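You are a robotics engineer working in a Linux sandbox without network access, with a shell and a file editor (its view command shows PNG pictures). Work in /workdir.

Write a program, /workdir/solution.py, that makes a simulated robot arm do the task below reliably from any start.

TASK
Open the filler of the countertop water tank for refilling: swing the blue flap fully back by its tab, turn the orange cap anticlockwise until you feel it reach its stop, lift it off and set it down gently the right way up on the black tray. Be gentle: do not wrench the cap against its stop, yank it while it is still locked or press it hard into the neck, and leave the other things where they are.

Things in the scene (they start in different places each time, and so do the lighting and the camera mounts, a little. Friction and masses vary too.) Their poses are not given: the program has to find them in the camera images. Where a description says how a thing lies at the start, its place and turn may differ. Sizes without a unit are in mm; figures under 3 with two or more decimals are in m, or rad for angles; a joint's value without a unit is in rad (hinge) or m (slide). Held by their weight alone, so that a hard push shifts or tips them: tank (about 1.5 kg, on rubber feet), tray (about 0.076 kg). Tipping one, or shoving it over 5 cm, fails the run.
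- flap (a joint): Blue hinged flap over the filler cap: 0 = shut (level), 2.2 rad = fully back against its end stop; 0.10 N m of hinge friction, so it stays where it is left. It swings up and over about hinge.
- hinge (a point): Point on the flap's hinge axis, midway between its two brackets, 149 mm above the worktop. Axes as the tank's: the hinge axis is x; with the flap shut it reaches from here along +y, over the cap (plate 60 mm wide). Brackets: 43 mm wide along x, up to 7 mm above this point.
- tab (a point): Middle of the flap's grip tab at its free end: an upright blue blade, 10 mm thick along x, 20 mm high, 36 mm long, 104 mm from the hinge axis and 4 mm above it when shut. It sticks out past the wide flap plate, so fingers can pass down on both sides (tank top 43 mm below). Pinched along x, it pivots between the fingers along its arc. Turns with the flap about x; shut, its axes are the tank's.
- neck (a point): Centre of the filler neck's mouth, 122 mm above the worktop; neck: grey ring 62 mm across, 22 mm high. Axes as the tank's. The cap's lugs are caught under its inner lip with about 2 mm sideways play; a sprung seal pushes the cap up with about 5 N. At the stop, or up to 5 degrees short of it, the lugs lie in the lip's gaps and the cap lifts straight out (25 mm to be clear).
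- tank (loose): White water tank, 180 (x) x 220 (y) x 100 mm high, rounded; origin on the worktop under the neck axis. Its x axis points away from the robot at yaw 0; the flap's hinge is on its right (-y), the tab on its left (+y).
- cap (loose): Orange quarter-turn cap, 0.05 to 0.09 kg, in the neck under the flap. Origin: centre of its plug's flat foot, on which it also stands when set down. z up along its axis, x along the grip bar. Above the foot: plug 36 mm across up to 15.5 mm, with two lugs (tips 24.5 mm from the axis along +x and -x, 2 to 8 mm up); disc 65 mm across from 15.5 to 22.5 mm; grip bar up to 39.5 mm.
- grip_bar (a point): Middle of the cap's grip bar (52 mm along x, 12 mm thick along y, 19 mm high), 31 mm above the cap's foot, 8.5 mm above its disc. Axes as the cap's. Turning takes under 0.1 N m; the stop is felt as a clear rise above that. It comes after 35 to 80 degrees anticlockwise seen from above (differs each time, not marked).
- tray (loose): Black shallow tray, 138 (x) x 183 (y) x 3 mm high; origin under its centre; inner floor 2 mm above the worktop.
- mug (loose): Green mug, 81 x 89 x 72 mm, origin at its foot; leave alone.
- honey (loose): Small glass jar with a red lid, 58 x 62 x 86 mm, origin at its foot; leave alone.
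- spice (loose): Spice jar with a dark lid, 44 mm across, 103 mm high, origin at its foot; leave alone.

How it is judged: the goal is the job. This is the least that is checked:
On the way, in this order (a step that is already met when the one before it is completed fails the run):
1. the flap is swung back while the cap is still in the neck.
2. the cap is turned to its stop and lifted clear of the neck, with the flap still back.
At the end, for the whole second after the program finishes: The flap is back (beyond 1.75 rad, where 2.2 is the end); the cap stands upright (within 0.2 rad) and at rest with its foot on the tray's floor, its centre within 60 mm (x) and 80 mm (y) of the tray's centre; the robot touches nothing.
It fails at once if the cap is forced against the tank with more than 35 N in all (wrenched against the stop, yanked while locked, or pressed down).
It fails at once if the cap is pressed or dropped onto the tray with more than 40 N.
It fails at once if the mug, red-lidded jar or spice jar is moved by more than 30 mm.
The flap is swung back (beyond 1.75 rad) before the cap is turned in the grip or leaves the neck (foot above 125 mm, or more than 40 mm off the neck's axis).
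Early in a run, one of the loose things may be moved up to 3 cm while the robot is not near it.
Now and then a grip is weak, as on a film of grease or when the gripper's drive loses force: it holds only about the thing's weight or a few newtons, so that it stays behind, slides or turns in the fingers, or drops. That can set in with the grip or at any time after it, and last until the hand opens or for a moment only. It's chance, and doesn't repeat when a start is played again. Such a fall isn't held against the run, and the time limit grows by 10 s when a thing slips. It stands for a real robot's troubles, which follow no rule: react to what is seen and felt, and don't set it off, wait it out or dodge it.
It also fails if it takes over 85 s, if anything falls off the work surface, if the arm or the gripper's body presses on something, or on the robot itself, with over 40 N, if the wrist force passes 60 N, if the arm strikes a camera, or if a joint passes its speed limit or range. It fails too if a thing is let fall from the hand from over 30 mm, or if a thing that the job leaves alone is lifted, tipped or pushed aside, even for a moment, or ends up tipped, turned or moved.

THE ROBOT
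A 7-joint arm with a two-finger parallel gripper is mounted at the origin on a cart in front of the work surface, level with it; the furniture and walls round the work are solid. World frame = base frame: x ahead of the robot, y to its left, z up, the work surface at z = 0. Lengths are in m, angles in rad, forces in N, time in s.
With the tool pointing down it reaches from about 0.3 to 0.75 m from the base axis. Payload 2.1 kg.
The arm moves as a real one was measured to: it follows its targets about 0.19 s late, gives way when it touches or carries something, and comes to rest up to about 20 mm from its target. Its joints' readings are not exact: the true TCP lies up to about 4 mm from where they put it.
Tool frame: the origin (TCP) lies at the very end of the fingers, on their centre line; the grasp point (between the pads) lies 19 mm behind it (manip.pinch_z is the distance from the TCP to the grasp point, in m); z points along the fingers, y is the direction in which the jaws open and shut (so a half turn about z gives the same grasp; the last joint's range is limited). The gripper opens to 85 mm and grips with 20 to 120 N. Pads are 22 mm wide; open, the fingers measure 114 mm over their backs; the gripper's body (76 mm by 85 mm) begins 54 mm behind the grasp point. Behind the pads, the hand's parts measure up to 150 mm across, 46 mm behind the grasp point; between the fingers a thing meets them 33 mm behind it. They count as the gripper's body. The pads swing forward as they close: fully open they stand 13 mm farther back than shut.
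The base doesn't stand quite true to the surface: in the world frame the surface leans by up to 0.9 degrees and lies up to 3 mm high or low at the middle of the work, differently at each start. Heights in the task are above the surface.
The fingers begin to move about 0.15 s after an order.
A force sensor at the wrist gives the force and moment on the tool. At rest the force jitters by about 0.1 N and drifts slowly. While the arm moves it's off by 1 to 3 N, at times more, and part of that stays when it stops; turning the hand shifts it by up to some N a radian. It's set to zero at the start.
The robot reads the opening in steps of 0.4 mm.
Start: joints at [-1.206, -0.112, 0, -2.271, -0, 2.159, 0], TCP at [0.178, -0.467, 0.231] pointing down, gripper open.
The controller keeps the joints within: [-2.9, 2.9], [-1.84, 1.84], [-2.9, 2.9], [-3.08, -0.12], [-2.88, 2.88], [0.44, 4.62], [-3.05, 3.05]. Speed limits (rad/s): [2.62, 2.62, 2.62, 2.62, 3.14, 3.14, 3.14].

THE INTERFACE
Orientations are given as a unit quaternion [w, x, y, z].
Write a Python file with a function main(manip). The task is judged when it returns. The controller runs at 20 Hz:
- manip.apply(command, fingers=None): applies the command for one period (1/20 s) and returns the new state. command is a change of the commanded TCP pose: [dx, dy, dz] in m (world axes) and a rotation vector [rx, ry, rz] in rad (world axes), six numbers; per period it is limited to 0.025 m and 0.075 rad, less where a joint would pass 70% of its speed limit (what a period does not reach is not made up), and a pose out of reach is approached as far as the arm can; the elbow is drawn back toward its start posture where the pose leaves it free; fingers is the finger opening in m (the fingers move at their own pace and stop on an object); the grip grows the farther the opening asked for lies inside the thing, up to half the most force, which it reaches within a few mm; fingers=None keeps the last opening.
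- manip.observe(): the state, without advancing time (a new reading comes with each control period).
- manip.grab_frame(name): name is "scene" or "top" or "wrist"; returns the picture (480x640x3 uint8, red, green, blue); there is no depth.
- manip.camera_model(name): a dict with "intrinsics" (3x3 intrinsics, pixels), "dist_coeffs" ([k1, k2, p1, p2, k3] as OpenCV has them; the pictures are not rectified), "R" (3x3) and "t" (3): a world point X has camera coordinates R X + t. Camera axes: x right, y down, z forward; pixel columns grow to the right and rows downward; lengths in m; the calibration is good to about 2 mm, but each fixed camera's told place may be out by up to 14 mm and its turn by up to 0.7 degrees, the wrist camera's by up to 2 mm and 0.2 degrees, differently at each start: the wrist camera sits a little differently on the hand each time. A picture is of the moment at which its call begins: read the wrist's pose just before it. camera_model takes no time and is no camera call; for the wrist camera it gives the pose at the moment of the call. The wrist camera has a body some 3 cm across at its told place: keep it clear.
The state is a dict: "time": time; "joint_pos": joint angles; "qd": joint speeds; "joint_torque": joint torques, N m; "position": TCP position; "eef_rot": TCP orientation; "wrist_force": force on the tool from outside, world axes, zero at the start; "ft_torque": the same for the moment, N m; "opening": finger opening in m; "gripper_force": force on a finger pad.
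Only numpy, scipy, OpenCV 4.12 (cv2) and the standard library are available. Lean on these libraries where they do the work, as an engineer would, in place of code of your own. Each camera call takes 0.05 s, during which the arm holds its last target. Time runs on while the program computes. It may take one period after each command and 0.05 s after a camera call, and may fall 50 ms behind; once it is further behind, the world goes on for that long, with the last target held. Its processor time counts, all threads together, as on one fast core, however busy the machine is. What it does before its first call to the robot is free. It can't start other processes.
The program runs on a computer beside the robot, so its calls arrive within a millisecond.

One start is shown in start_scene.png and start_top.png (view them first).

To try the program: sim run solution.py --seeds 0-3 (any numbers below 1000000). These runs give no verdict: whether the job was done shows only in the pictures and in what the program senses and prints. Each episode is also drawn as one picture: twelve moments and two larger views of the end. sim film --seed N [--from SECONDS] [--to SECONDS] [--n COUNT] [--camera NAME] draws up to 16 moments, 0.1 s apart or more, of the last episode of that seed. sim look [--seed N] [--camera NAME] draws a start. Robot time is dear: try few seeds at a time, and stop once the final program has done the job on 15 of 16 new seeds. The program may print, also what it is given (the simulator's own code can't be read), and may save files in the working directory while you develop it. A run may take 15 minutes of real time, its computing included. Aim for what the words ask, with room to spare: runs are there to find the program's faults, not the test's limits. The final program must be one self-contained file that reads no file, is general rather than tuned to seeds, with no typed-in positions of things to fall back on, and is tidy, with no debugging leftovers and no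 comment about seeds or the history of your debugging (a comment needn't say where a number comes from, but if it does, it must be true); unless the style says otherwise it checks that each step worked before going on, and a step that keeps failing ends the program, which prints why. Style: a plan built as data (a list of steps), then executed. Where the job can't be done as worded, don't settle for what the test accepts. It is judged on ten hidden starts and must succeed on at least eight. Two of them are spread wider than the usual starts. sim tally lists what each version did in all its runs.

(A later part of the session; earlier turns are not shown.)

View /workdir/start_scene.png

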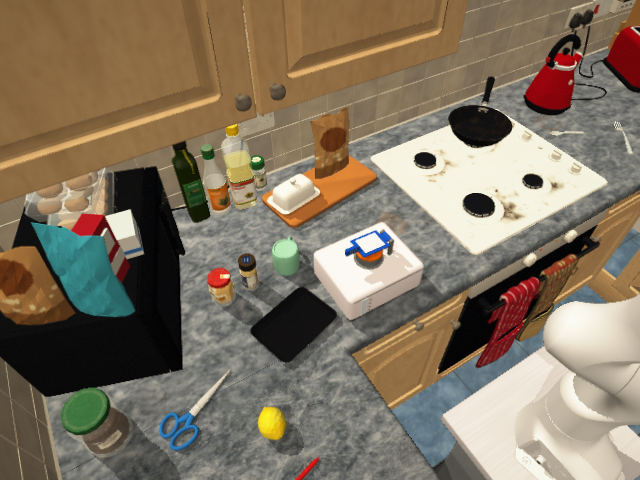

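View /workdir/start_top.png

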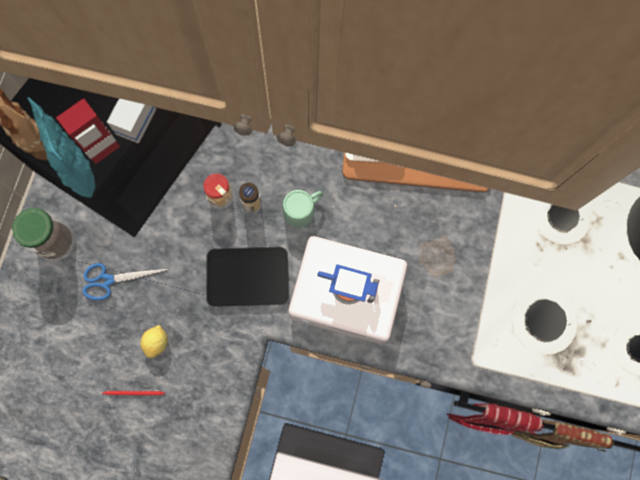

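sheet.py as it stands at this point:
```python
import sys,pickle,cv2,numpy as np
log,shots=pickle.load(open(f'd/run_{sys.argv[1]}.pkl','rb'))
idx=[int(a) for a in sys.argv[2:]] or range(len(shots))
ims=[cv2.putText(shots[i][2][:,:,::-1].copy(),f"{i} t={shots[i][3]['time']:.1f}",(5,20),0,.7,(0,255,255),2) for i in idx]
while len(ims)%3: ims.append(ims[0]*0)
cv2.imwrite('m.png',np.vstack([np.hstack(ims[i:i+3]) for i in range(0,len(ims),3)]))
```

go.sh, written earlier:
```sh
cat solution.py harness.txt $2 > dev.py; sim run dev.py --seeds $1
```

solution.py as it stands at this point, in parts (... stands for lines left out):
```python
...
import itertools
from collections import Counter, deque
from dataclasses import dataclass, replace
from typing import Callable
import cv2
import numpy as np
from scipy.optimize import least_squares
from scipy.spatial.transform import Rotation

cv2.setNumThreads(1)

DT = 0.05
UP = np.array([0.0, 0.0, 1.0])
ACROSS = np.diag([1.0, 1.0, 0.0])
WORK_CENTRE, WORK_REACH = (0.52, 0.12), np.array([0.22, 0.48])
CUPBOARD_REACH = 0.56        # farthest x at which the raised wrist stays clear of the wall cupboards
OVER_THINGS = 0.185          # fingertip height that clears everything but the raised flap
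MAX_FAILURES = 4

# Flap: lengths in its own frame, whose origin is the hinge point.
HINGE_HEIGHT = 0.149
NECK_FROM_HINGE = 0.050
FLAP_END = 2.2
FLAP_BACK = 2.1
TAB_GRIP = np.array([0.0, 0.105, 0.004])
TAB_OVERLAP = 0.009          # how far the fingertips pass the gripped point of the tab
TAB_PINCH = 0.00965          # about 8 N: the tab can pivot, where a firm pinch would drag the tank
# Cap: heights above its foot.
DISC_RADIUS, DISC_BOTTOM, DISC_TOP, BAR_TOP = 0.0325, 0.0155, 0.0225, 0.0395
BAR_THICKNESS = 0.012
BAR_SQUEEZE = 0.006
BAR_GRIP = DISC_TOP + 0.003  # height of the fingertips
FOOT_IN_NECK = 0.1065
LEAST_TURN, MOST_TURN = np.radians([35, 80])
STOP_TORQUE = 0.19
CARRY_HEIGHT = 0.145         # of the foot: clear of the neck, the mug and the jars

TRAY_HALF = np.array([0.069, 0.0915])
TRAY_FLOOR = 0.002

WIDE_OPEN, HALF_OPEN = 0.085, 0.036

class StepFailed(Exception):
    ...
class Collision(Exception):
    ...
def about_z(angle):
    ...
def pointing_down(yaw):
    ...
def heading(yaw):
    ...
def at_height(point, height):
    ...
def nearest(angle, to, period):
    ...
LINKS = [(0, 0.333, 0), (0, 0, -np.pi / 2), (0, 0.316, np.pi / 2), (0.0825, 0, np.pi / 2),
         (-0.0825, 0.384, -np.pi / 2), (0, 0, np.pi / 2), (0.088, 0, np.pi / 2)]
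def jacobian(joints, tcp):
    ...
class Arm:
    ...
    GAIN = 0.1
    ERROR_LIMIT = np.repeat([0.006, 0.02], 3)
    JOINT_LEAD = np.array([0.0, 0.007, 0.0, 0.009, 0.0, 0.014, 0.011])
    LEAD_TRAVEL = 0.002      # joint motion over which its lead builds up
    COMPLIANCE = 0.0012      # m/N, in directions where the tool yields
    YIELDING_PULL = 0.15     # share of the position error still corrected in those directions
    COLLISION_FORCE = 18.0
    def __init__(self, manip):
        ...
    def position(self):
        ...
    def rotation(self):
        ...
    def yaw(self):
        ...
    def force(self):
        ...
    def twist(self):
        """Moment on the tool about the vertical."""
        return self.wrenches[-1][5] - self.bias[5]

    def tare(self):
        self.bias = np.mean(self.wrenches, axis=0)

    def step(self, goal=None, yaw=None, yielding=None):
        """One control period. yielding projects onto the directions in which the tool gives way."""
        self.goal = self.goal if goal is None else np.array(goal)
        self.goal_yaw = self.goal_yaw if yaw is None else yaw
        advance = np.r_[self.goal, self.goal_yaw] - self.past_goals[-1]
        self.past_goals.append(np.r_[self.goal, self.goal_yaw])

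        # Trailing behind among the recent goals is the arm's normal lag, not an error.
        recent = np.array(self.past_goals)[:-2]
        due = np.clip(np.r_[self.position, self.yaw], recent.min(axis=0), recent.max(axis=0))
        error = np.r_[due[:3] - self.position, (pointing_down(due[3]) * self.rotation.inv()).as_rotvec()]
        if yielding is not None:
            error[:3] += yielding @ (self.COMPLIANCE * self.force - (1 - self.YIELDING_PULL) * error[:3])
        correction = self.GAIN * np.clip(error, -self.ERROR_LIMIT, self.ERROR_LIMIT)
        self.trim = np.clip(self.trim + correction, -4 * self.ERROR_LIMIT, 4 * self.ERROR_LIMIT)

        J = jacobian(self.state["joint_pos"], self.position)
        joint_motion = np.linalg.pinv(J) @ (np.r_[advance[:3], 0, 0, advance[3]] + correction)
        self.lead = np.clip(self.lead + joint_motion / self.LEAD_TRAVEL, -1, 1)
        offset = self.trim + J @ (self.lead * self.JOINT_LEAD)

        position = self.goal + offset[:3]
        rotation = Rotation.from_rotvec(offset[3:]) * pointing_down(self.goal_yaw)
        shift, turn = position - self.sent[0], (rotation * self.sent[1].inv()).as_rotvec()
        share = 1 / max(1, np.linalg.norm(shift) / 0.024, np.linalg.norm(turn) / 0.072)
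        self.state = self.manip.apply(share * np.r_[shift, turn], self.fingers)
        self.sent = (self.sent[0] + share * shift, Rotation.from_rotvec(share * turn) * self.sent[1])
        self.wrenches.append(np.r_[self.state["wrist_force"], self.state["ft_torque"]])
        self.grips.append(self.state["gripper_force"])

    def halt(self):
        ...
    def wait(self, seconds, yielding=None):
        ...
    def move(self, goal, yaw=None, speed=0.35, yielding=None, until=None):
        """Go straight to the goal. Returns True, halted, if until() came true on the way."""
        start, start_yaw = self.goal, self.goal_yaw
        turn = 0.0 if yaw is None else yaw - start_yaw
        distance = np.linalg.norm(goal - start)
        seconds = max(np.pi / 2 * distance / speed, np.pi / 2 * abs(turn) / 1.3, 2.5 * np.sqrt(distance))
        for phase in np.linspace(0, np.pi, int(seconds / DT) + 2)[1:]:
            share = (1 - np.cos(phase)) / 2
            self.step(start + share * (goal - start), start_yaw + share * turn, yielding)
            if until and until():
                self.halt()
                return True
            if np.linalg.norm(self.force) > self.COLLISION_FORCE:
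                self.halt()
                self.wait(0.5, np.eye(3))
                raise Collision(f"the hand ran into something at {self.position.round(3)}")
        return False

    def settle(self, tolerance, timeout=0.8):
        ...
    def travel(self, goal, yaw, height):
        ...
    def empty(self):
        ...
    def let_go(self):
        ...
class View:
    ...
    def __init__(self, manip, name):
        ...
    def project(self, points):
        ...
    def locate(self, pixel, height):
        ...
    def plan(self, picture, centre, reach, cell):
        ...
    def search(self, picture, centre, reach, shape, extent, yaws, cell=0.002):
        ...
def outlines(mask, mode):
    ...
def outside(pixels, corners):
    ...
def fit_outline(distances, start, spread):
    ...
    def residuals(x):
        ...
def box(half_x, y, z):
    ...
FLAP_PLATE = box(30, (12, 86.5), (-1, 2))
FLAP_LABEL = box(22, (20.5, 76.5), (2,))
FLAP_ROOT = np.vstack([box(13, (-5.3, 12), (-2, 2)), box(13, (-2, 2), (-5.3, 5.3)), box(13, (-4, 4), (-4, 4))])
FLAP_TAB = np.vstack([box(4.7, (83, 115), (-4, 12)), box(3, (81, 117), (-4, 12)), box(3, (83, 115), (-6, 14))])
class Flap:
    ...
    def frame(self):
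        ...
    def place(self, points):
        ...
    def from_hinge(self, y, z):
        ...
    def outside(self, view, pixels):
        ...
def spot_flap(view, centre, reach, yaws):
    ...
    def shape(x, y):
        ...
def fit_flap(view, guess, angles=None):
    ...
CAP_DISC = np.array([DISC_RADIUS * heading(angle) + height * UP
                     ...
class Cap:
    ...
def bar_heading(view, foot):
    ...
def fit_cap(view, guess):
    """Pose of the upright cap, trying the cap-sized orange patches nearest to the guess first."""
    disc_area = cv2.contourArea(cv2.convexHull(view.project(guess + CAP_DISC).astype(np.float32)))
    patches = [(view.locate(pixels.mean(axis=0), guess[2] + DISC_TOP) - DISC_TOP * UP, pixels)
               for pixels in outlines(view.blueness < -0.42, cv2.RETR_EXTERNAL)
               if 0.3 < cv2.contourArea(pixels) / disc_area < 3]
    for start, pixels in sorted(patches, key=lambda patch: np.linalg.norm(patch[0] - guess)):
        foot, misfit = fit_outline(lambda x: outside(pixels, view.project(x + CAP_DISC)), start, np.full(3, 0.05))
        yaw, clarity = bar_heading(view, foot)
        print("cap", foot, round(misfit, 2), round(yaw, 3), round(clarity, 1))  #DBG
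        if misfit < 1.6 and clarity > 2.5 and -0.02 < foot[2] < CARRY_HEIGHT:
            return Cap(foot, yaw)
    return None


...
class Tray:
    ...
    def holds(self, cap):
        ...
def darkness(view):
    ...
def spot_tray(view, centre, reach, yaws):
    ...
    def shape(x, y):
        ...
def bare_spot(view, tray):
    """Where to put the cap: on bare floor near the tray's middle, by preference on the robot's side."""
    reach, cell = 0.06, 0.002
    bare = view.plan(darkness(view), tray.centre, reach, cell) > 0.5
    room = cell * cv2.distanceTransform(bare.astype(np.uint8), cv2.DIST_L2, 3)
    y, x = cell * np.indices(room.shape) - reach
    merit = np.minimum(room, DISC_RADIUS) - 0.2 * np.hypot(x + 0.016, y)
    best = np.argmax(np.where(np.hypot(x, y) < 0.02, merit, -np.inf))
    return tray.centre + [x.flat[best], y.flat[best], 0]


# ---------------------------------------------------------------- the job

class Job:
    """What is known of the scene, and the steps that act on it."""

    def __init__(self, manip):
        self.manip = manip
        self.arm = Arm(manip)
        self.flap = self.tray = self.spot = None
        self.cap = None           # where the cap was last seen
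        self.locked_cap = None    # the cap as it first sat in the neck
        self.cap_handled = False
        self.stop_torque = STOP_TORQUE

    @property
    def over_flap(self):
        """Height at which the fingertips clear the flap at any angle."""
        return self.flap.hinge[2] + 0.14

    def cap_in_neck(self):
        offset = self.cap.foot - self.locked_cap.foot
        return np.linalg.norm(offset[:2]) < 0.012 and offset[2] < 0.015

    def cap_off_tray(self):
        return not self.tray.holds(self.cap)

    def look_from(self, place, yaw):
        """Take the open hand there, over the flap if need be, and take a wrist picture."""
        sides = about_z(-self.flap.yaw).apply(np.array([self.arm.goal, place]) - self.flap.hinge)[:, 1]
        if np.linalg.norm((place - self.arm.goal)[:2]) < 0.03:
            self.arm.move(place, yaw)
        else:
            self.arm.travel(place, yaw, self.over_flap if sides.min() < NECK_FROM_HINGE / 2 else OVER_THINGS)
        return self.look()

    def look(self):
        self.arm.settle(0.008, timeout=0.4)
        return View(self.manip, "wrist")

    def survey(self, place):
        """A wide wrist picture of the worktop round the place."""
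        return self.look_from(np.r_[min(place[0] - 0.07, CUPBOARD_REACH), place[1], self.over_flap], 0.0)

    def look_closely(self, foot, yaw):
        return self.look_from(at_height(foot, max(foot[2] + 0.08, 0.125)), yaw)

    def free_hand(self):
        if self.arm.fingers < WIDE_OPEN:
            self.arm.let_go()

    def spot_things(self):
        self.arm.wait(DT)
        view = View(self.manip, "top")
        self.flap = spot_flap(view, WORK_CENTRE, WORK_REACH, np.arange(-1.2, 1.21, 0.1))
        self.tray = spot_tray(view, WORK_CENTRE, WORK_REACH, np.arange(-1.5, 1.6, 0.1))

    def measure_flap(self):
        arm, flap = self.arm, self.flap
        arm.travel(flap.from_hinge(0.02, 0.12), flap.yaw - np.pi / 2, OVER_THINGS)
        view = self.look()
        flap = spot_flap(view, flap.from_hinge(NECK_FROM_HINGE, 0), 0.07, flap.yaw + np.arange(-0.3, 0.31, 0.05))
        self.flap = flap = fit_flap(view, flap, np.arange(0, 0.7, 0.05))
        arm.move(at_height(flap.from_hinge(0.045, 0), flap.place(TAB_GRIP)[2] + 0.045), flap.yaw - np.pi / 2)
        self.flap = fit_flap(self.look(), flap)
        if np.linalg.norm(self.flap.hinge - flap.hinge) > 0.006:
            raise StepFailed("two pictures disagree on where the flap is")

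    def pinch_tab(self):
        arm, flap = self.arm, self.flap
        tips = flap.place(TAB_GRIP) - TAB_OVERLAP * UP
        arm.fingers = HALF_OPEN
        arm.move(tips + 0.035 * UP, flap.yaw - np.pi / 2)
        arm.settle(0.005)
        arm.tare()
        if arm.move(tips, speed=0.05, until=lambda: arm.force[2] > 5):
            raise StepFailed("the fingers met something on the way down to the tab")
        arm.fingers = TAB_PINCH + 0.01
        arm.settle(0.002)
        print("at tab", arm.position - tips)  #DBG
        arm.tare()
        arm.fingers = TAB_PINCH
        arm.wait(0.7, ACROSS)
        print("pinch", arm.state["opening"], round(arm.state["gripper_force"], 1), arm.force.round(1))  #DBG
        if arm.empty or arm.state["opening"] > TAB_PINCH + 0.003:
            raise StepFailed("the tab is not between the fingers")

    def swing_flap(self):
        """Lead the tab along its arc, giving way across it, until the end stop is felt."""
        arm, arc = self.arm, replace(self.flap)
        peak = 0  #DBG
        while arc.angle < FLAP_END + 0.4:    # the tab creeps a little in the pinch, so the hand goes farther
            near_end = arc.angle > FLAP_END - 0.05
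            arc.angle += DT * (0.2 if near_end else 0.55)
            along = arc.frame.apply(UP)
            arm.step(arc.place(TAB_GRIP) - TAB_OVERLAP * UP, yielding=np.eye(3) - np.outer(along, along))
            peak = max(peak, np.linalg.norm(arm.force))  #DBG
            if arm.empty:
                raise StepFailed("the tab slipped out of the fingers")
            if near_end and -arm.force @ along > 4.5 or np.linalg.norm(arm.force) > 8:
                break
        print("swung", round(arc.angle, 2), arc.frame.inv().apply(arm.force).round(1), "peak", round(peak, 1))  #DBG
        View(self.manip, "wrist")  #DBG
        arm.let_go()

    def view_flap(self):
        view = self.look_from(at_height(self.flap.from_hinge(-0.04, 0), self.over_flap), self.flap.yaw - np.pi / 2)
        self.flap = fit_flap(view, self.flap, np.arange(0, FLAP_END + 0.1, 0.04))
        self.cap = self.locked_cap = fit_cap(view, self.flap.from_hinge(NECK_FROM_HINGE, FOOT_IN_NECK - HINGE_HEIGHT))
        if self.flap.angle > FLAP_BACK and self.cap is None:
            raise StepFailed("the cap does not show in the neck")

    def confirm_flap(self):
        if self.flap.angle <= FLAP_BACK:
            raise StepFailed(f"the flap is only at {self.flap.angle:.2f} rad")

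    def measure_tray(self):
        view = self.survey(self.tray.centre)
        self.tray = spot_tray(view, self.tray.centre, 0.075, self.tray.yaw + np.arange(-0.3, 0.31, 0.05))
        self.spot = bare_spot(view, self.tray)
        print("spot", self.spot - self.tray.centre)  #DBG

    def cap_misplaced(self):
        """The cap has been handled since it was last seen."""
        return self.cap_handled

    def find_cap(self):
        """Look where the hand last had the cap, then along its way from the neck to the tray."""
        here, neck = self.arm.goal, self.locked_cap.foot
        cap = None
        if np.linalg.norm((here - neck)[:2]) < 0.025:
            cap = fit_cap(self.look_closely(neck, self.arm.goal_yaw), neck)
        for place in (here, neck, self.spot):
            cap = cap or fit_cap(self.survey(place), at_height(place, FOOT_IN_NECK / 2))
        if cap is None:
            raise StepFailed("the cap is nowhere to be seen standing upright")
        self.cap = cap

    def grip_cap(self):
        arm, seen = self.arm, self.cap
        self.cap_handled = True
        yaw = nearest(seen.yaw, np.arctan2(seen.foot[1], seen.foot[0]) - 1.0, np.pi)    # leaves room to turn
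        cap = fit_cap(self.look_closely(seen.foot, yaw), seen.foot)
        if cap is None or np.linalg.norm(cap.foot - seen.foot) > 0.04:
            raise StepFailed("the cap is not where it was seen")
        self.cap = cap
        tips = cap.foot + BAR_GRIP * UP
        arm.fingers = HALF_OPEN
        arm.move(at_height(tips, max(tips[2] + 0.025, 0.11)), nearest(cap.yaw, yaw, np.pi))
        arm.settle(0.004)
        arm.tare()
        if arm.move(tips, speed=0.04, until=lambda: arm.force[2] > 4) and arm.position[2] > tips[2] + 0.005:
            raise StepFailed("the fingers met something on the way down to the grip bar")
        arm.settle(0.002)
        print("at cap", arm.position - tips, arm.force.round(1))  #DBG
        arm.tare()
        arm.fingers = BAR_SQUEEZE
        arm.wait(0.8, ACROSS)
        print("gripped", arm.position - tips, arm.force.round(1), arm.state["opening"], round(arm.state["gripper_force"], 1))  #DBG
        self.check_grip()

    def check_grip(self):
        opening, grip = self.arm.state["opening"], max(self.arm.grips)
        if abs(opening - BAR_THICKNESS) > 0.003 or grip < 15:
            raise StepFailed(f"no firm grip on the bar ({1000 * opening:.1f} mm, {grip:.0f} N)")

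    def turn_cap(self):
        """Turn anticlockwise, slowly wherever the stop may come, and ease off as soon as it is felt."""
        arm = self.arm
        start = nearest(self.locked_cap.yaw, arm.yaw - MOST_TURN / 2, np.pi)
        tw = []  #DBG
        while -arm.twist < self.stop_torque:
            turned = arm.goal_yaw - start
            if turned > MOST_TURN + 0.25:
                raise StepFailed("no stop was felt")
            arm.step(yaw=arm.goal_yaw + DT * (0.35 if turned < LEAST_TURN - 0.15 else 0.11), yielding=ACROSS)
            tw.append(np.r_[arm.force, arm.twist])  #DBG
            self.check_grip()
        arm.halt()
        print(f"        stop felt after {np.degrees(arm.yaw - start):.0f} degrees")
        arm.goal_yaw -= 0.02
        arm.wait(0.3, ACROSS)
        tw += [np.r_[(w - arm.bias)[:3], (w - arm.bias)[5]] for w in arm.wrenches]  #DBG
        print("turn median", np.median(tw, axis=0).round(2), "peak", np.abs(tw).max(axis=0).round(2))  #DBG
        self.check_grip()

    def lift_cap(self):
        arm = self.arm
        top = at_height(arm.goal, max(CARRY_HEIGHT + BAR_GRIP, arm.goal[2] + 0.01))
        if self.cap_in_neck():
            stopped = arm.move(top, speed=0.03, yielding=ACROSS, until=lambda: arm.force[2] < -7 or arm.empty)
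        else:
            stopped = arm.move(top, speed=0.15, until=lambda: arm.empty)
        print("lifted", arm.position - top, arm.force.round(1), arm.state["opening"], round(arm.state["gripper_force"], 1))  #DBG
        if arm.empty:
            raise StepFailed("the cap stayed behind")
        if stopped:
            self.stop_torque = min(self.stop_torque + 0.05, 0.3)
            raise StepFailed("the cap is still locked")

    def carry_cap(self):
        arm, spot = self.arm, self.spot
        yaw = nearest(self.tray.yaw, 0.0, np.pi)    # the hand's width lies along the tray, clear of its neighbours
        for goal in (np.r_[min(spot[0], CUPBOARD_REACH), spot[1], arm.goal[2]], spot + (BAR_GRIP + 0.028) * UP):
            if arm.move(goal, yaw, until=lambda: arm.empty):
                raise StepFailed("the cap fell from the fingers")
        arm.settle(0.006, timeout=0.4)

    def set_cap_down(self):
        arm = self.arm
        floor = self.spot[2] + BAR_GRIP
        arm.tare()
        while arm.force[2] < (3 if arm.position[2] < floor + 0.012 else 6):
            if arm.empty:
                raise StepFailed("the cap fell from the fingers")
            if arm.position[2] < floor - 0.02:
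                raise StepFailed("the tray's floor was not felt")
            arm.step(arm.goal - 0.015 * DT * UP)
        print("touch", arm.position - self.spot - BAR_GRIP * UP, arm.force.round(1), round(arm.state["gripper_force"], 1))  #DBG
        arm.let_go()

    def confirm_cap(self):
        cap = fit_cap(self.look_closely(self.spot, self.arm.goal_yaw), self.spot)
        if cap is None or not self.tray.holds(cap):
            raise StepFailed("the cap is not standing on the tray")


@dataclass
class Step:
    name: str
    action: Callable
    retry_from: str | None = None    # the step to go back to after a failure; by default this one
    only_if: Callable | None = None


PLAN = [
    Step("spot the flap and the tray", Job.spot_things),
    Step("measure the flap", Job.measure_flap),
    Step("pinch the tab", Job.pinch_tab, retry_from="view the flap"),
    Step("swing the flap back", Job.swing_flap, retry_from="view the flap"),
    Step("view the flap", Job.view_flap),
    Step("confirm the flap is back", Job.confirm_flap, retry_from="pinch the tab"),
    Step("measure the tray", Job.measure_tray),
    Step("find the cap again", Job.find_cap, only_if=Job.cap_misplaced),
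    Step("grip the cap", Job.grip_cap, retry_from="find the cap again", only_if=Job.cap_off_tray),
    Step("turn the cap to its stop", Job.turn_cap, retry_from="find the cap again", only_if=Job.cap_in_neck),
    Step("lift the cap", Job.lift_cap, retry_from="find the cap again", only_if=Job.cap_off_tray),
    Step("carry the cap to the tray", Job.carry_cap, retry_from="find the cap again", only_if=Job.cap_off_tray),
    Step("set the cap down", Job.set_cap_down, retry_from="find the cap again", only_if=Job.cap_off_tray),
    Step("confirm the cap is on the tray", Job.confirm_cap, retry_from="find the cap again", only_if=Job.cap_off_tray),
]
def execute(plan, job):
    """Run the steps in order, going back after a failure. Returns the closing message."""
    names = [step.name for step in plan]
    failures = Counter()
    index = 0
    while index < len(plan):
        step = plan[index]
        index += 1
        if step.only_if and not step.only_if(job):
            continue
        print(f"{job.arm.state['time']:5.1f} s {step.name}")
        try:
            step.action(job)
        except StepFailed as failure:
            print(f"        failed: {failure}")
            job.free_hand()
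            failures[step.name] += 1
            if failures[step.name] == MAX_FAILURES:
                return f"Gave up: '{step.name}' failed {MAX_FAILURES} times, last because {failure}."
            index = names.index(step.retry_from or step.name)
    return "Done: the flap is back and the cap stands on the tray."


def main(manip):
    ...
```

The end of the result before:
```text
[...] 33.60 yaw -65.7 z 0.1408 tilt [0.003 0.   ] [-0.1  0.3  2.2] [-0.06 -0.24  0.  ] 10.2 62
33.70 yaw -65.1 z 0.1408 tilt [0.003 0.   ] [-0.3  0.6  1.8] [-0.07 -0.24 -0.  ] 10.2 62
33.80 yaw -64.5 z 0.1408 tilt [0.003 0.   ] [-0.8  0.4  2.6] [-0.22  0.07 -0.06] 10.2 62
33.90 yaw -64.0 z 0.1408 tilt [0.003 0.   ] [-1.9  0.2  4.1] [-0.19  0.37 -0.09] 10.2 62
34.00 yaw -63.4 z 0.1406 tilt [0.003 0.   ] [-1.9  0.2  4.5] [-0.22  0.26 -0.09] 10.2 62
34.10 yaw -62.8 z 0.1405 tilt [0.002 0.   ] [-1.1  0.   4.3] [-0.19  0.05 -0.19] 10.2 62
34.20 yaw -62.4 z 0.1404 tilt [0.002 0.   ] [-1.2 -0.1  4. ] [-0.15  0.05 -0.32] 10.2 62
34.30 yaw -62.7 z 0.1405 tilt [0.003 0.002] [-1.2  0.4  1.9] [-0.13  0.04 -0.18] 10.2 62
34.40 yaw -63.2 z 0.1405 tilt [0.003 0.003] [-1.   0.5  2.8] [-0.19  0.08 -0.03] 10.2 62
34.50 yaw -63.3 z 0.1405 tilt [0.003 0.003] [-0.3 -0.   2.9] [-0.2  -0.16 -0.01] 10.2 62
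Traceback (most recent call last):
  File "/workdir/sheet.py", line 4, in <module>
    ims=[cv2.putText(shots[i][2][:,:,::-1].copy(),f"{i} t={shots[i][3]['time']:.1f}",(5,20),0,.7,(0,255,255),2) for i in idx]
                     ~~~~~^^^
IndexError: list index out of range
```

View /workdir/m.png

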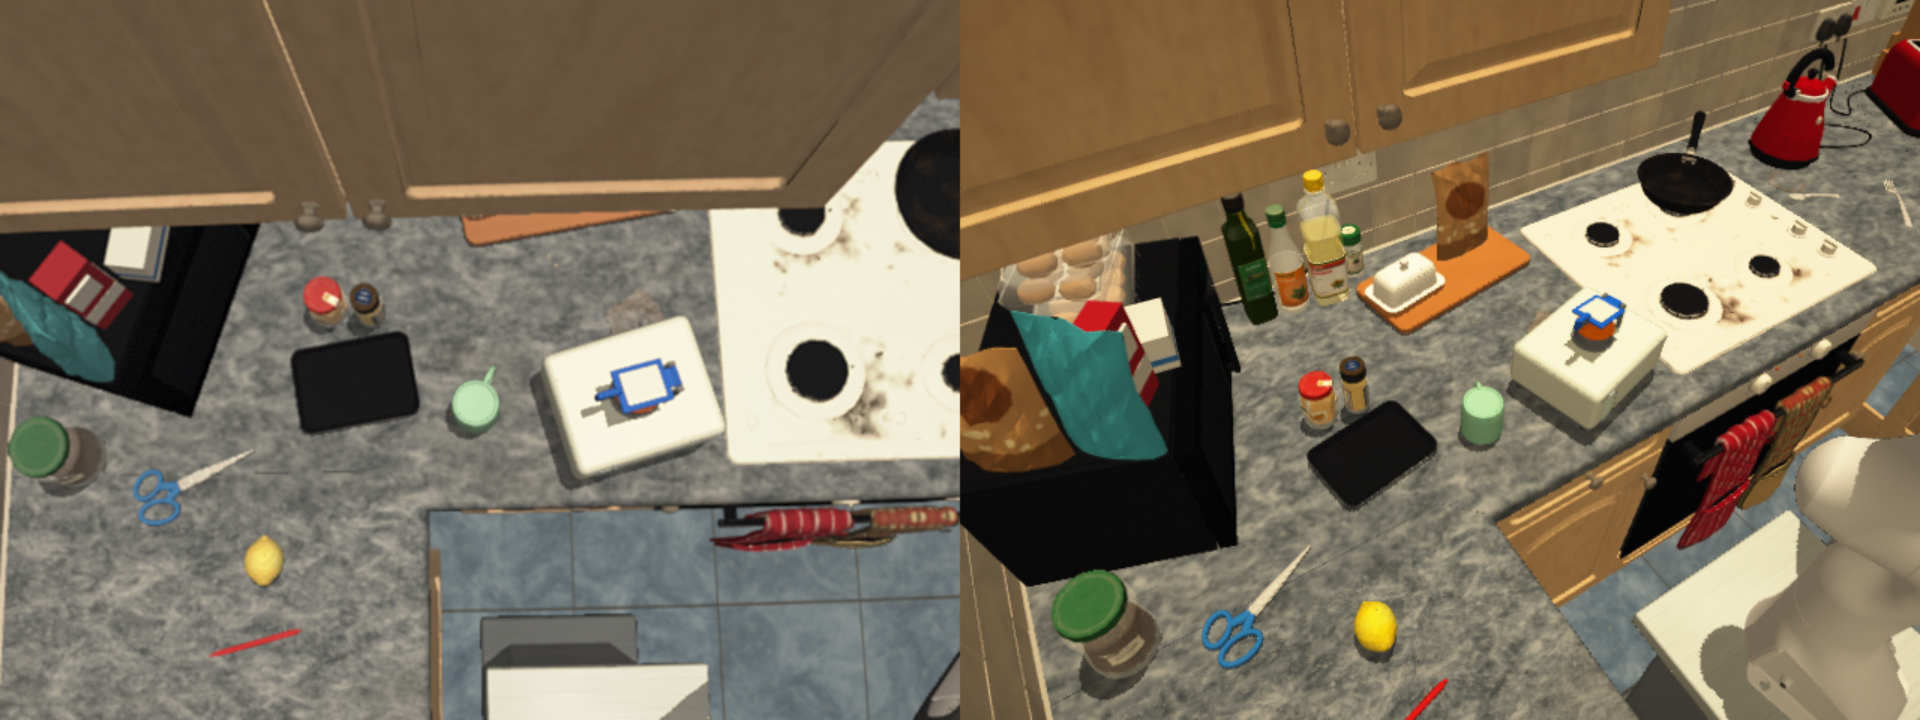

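```bash
cd /workdir; python3 - <<'E'
s=open('solution.py').read()
def rep(a,b):
    global s
    assert s.count(a)==1,a
    s=s.replace(a,b)
rep("STOP_TORQUE = 0.19","FREE_TORQUE, STOP_TORQUE = 0.1, 0.24\nSEAL_PRESS = 3.0             # takes most of the seal's load off the lugs while turning")
rep('''    def step(self, goal=None, yaw=None, yielding=None):
        """One control period. yielding projects onto the directions in which the tool gives way."""
''','''    def step(self, goal=None, yaw=None, yielding=None, press=0.0):
        """One control period.

        yielding projects onto the directions in which the tool gives way to forces;
        press is the downward force it keeps up if the vertical is one of them.
        """
''')
rep('''            error[:3] += yielding @ (self.COMPLIANCE * self.force - (1 - self.YIELDING_PULL) * error[:3])
''','''            give = self.COMPLIANCE * (self.force - press * UP)
            error[:3] += yielding @ (give - (1 - self.YIELDING_PULL) * error[:3])
''')
rep("ACROSS = np.diag([1.0, 1.0, 0.0])\n","ACROSS, ANY_WAY = np.diag([1.0, 1.0, 0.0]), np.eye(3)\n")
rep("self.wait(0.5, np.eye(3))","self.wait(0.5, ANY_WAY)")
rep("yielding=np.eye(3) - np.outer","yielding=ANY_WAY - np.outer")
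rep('''            arm.step(yaw=arm.goal_yaw + DT * (0.35 if turned < LEAST_TURN - 0.15 else 0.11), yielding=ACROSS)
''','''            speed = 0.35 if turned < LEAST_TURN - 0.15 else 0.11
            speed = np.interp(-arm.twist, [FREE_TORQUE, 1.8 * FREE_TORQUE], [speed, 0.035])
            arm.step(yaw=arm.goal_yaw + DT * speed, yielding=ANY_WAY, press=SEAL_PRESS)
''')
rep('''        tw = []  #DBG
''','''        tw = []  #DBG
        self.check_grip()
''')
rep('''        arm.goal_yaw -= 0.02
        arm.wait(0.3, ACROSS)''','''        arm.goal_yaw -= 0.012
        arm.wait(0.3, ANY_WAY)''')
a=s.index("    def lift_cap"); b=s.index("    def carry_cap")
s=s[:a]+'''    def lift_cap_out(self):
        arm = self.arm
        seat = arm.goal
        stopped = arm.move(at_height(seat, self.carry_height), speed=0.025, yielding=ACROSS,
                           until=lambda: arm.force[2] < -6 or arm.empty)
        print("lifted", arm.position - seat, arm.force.round(1), arm.state["opening"], round(arm.state["gripper_force"], 1))  #DBG
        if arm.empty:
            raise StepFailed("the cap stayed behind")
        if stopped:
            arm.move(seat, speed=0.02, yielding=ACROSS, until=lambda: arm.force[2] > SEAL_PRESS)
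            self.stop_torque = min(self.stop_torque + 0.04, 1.4 * STOP_TORQUE)
            raise StepFailed("the cap is still locked")

    def pick_cap_up(self):
        arm = self.arm
        if arm.move(at_height(arm.goal, self.carry_height), speed=0.15, until=lambda: arm.empty):
            raise StepFailed("the cap stayed behind")

'''+s[b:]
rep('''    def cap_in_neck(self):''','''    @property
    def carry_height(self):
        """Fingertip height at which the held cap clears the neck, the mug and the jars."""
        return self.locked_cap.foot[2] + CAP_LIFT + BAR_GRIP

    def cap_in_neck(self):''')
rep("CARRY_HEIGHT = 0.145         # of the foot: clear of the neck, the mug and the jars","CAP_LIFT = 0.038")
rep("foot[2] < CARRY_HEIGHT","foot[2] < HINGE_HEIGHT")
rep('''        return not self.tray.holds(self.cap)
''','''        return not self.tray.holds(self.cap)

    def cap_astray(self):
        return self.cap_off_tray() and not self.cap_in_neck()
''')
rep('''    Step("lift the cap", Job.lift_cap, retry_from="find the cap again", only_if=Job.cap_off_tray),
''','''    Step("lift the cap out", Job.lift_cap_out, retry_from="turn the cap to its stop", only_if=Job.cap_in_neck),
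    Step("pick the fallen cap up", Job.pick_cap_up, retry_from="find the cap again", only_if=Job.cap_astray),
''')
rep('''            job.free_hand()
            failures[step.name] += 1
            if failures[step.name] == MAX_FAILURES:
''','''            failures[step.name] += 1
            if failures[step.name] == MAX_FAILURES:
                job.free_hand()
''')
rep('''    def view_flap(self):
''','''    def view_flap(self):
        self.free_hand()
''')
rep('''        here, neck = self.arm.goal''','''        self.free_hand()
        here, neck = self.arm.goal''')
open('solution.py','w').write(s)
E
sh go.sh 4,7,8,9 || true; python3 sheet.py 86477
```

View /workdir/m.png

```text
seed 4: ran (46.8 s)
  peaks (forces smoothed over 0.04 s; joint_speed as a share of its limit): {'wrist_N': 8.14, 'joint_speed': 0.5}
  printed:
      0.0 s spot the flap and the tray
    tray 0.85 [0.453 0.309 0.002] 0.1
      0.1 s measure the flap
    flap [ 0.553   0.0449  0.1548 -0.2685  0.0892] 0.37100483783916616
    flap [ 0.5521  0.0458  0.1539 -0.2671  0.1003] 0.5256880936898938
      5.0 s pinch the tab
    at tab [0.002  0.0003 0.0025]
    pinch 0.009828 8.1 [0.2 0.6 1.2]
      9.7 s swing the flap back
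    swung 2.37 [ 1.3  1.6 -5.5] peak 5.9
     15.6 s view the flap
    flap [ 0.5537  0.0428  0.1516 -0.2612  2.2252] 0.33459650471286295
    cap [0.567  0.0913 0.1079] 0.47 0.628 16.4
     17.1 s confirm the flap is back
     17.1 s measure the tray
    tray 0.84 [0.495 0.3   0.002] 0.1
    spot [-0.016  0.     0.   ]
     20.1 s grip the cap
    cap [0.5641 0.0934 0.1088] 1.12 0.634 16.9
    at cap [0.0002 0.0014 0.0013] [-0.1  0.  -0.3]
    gripped [ 0.0017 -0.0007  0.0021] [-0.8 -0.7  4.3] 0.010584000000000001 61.0
     26.1 s turn the cap to its stop
            stop felt after 71 degrees
    turn median [ 0.36  0.05  3.35 -0.04] peak [5.06 1.12 5.82 0.3 ]
     35.5 s lift the cap out
    lifted [-0.0004  0.0031  0.0344] [ 0.6  1.5 -0.7] 0.010584000000000001 60.4
     37.7 s carry the cap to the tray
     41.4 s set the cap down
    touch [ 0.0005 -0.0002  0.0023] [-1.8 -0.8  5.2] 62.1
     44.4 s confirm the cap is on the tray
    cap [0.478  0.2998 0.0084] 0.73 0.092 16.4
    Done: the flap is back and the cap stands on the tray.
    saved 86477
seed 7: ran (42.6 s, 0.15 s of it while the program computed)
  peaks (forces smoothed over 0.04 s; joint_speed as a share of its limit): {'wrist_N': 9.05, 'joint_speed': 0.33}
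  printed:
      0.0 s spot the flap and the tray
    tray 0.89 [0.558 0.42  0.002] 0.0
      0.1 s measure the flap
    flap [ 0.5344 -0.0238  0.1514 -0.1784  0.1109] 0.3886924742004396
    flap [ 0.5335 -0.0232  0.1512 -0.1779  0.1142] 0.61953205585462
      4.8 s pinch the tab
    at tab [ 0.0026 -0.001  -0.0017]
    pinch 0.009828 11.3 [-1.6  0.1 -2.6]
      9.4 s swing the flap back
    swung 2.39 [ 0.5  2.6 -5.8] peak 6.4
     15.3 s view the flap
    flap [ 0.5349 -0.0262  0.1479 -0.1865  2.2398] 0.3920017609103752
    cap [0.5442 0.0236 0.1078] 0.56 1.183 9.8
     16.5 s confirm the flap is back
     16.5 s measure the tray
    tray 0.84 [0.552 0.411 0.002] 0.0
    spot [-0.016  0.     0.   ]
     19.5 s grip the cap
    cap [0.5424 0.0255 0.1079] 0.96 1.175 9.8
    at cap [-0.0013  0.0003 -0.    ] [-0.1  0.3  0.4]
    gripped [-0.001   0.0005 -0.0008] [-1.2 -0.4  0.9] 0.010584000000000001 60.9
     26.6 s turn the cap to its stop
            stop felt after 44 degrees
    turn median [-0.53 -0.02  2.58 -0.04] peak [1.72 1.27 4.05 0.34]
     31.4 s lift the cap out
    lifted [0.0002 0.0013 0.0376] [-0.1  0.8 -0.7] 0.010584000000000001 60.7
     33.8 s carry the cap to the tray
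     37.0 s set the cap down
    touch [-0.0016 -0.0009  0.003 ] [-1.6 -1.1  4.9] 62.4
     40.0 s confirm the cap is on the tray
    cap [0.5337 0.4102 0.0113] 0.76 -0.006 7.9
    Done: the flap is back and the cap stands on the tray.
    saved 39139
seed 8: ran (45.21 s, 0.06 s of it while the program computed)
  peaks (forces smoothed over 0.04 s; joint_speed as a share of its limit): {'wrist_N': 5.23, 'joint_speed': 0.27}
  printed:
      0.0 s spot the flap and the tray
    tray 0.88 [0.513 0.39  0.002] 0.0
      0.1 s measure the flap
    flap [ 0.5458  0.0384  0.154   0.1529 -0.0142] 0.43540224216434353
    flap [0.5447 0.039  0.1532 0.1567 0.0105] 0.5872843822025402
      5.1 s pinch the tab
    at tab [ 0.0022 -0.0004 -0.0021]
    pinch 0.009828 8.4 [-0.8  0.2 -1.8]
      9.7 s swing the flap back
    swung 2.38 [-0.4  2.4 -5.5] peak 6.1
     15.8 s view the flap
    flap [0.5478 0.0359 0.1491 0.1544 2.2234] 0.43066116350127004
    cap [0.5401 0.0859 0.108 ] 0.51 1.194 11.6
     17.4 s confirm the flap is back
     17.4 s measure the tray
    tray 0.87 [0.537 0.402 0.002] -0.05
    spot [-0.016  0.     0.   ]
     19.9 s grip the cap
    cap [0.5372 0.0875 0.1101] 0.98 1.189 4.0
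    at cap [-0.0006  0.0003  0.0004] [-0.1 -0.1 -0. ]
    gripped [0.0004 0.0002 0.0011] [-2.6 -0.4  1.4] 0.010206000000000002 62.4
     26.6 s turn the cap to its stop
            stop felt after 63 degrees
    turn median [-0.05 -0.34  2.87 -0.06] peak [2.38 1.35 4.68 0.32]
     34.3 s lift the cap out
    lifted [ 0.0047 -0.0013  0.0351] [ 1.2 -1.5 -0.8] 0.010206000000000002 62.1
     36.5 s carry the cap to the tray
     39.5 s set the cap down
    touch [-0.0008 -0.0009  0.0018] [-0.5 -0.3  3.1] 62.5
     42.8 s confirm the cap is on the tray
    cap [0.5204 0.4006 0.0075] 0.75 3.097 8.9
    Done: the flap is back and the cap stands on the tray.
    saved 76705
seed 9: ran (40.96 s, 0.06 s of it while the program computed)
  peaks (forces smoothed over 0.04 s; joint_speed as a share of its limit): {'wrist_N': 6.33, 'joint_speed': 0.28}
  printed:
      0.0 s spot the flap and the tray
    tray 0.88 [0.567 0.288 0.002] -0.1
      0.1 s measure the flap
    flap [ 0.5358 -0.0622  0.1532  0.1493  0.1927] 0.47973738063490146
    flap [ 0.5352 -0.0625  0.1527  0.147   0.194 ] 0.6661074770538562
      4.7 s pinch the tab
    at tab [0.0022 0.0002 0.0019]
    pinch 0.009828 8.3 [-1.  -0.2  1.4]
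      9.3 s swing the flap back
    swung 2.38 [-1.1  1.2 -5.4] peak 5.7
     15.0 s view the flap
    flap [ 0.537  -0.0641  0.1501  0.1616  2.2236] 0.5526328887577847
    cap [ 0.5294 -0.0138  0.106 ] 0.39 1.587 15.2
     16.6 s confirm the flap is back
     16.6 s measure the tray
    tray 0.88 [0.582 0.294 0.002] -0.15
    spot [-0.016  0.     0.   ]
     19.1 s grip the cap
    cap [ 0.5275 -0.0142  0.1079] 1.04 1.576 6.1
    at cap [-0.0014  0.0004  0.0001] [0.1 0.3 0. ]
    gripped [-0.0006  0.      0.0008] [-0.7 -0.4  1.6] 0.010584000000000001 62.0
     25.6 s turn the cap to its stop
            stop felt after 40 degrees
    turn median [-0.39  0.09  2.99 -0.04] peak [1.2  0.87 5.22 0.36]
     29.7 s lift the cap out
    lifted [ 0.0028 -0.0001  0.0365] [ 0.2  0.4 -0.6] 0.010584000000000001 61.6
     32.0 s carry the cap to the tray
     34.9 s set the cap down
    touch [-0.0003  0.     -0.0023] [-0.9 -0.4  3.4] 62.2
     38.5 s confirm the cap is on the tray
    cap [0.5581 0.2946 0.0194] 1.2 2.998 18.1
    Done: the flap is back and the cap stands on the tray.
    saved 74598
seed 4 drawn, picture: /workdir/pics/film_13_4.png
seed 7 drawn, picture: /workdir/pics/film_13_7.png
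seed 8 drawn, picture: /workdir/pics/film_13_8.png
seed 9 drawn, picture: /workdir/pics/film_13_9.png
4 run
```

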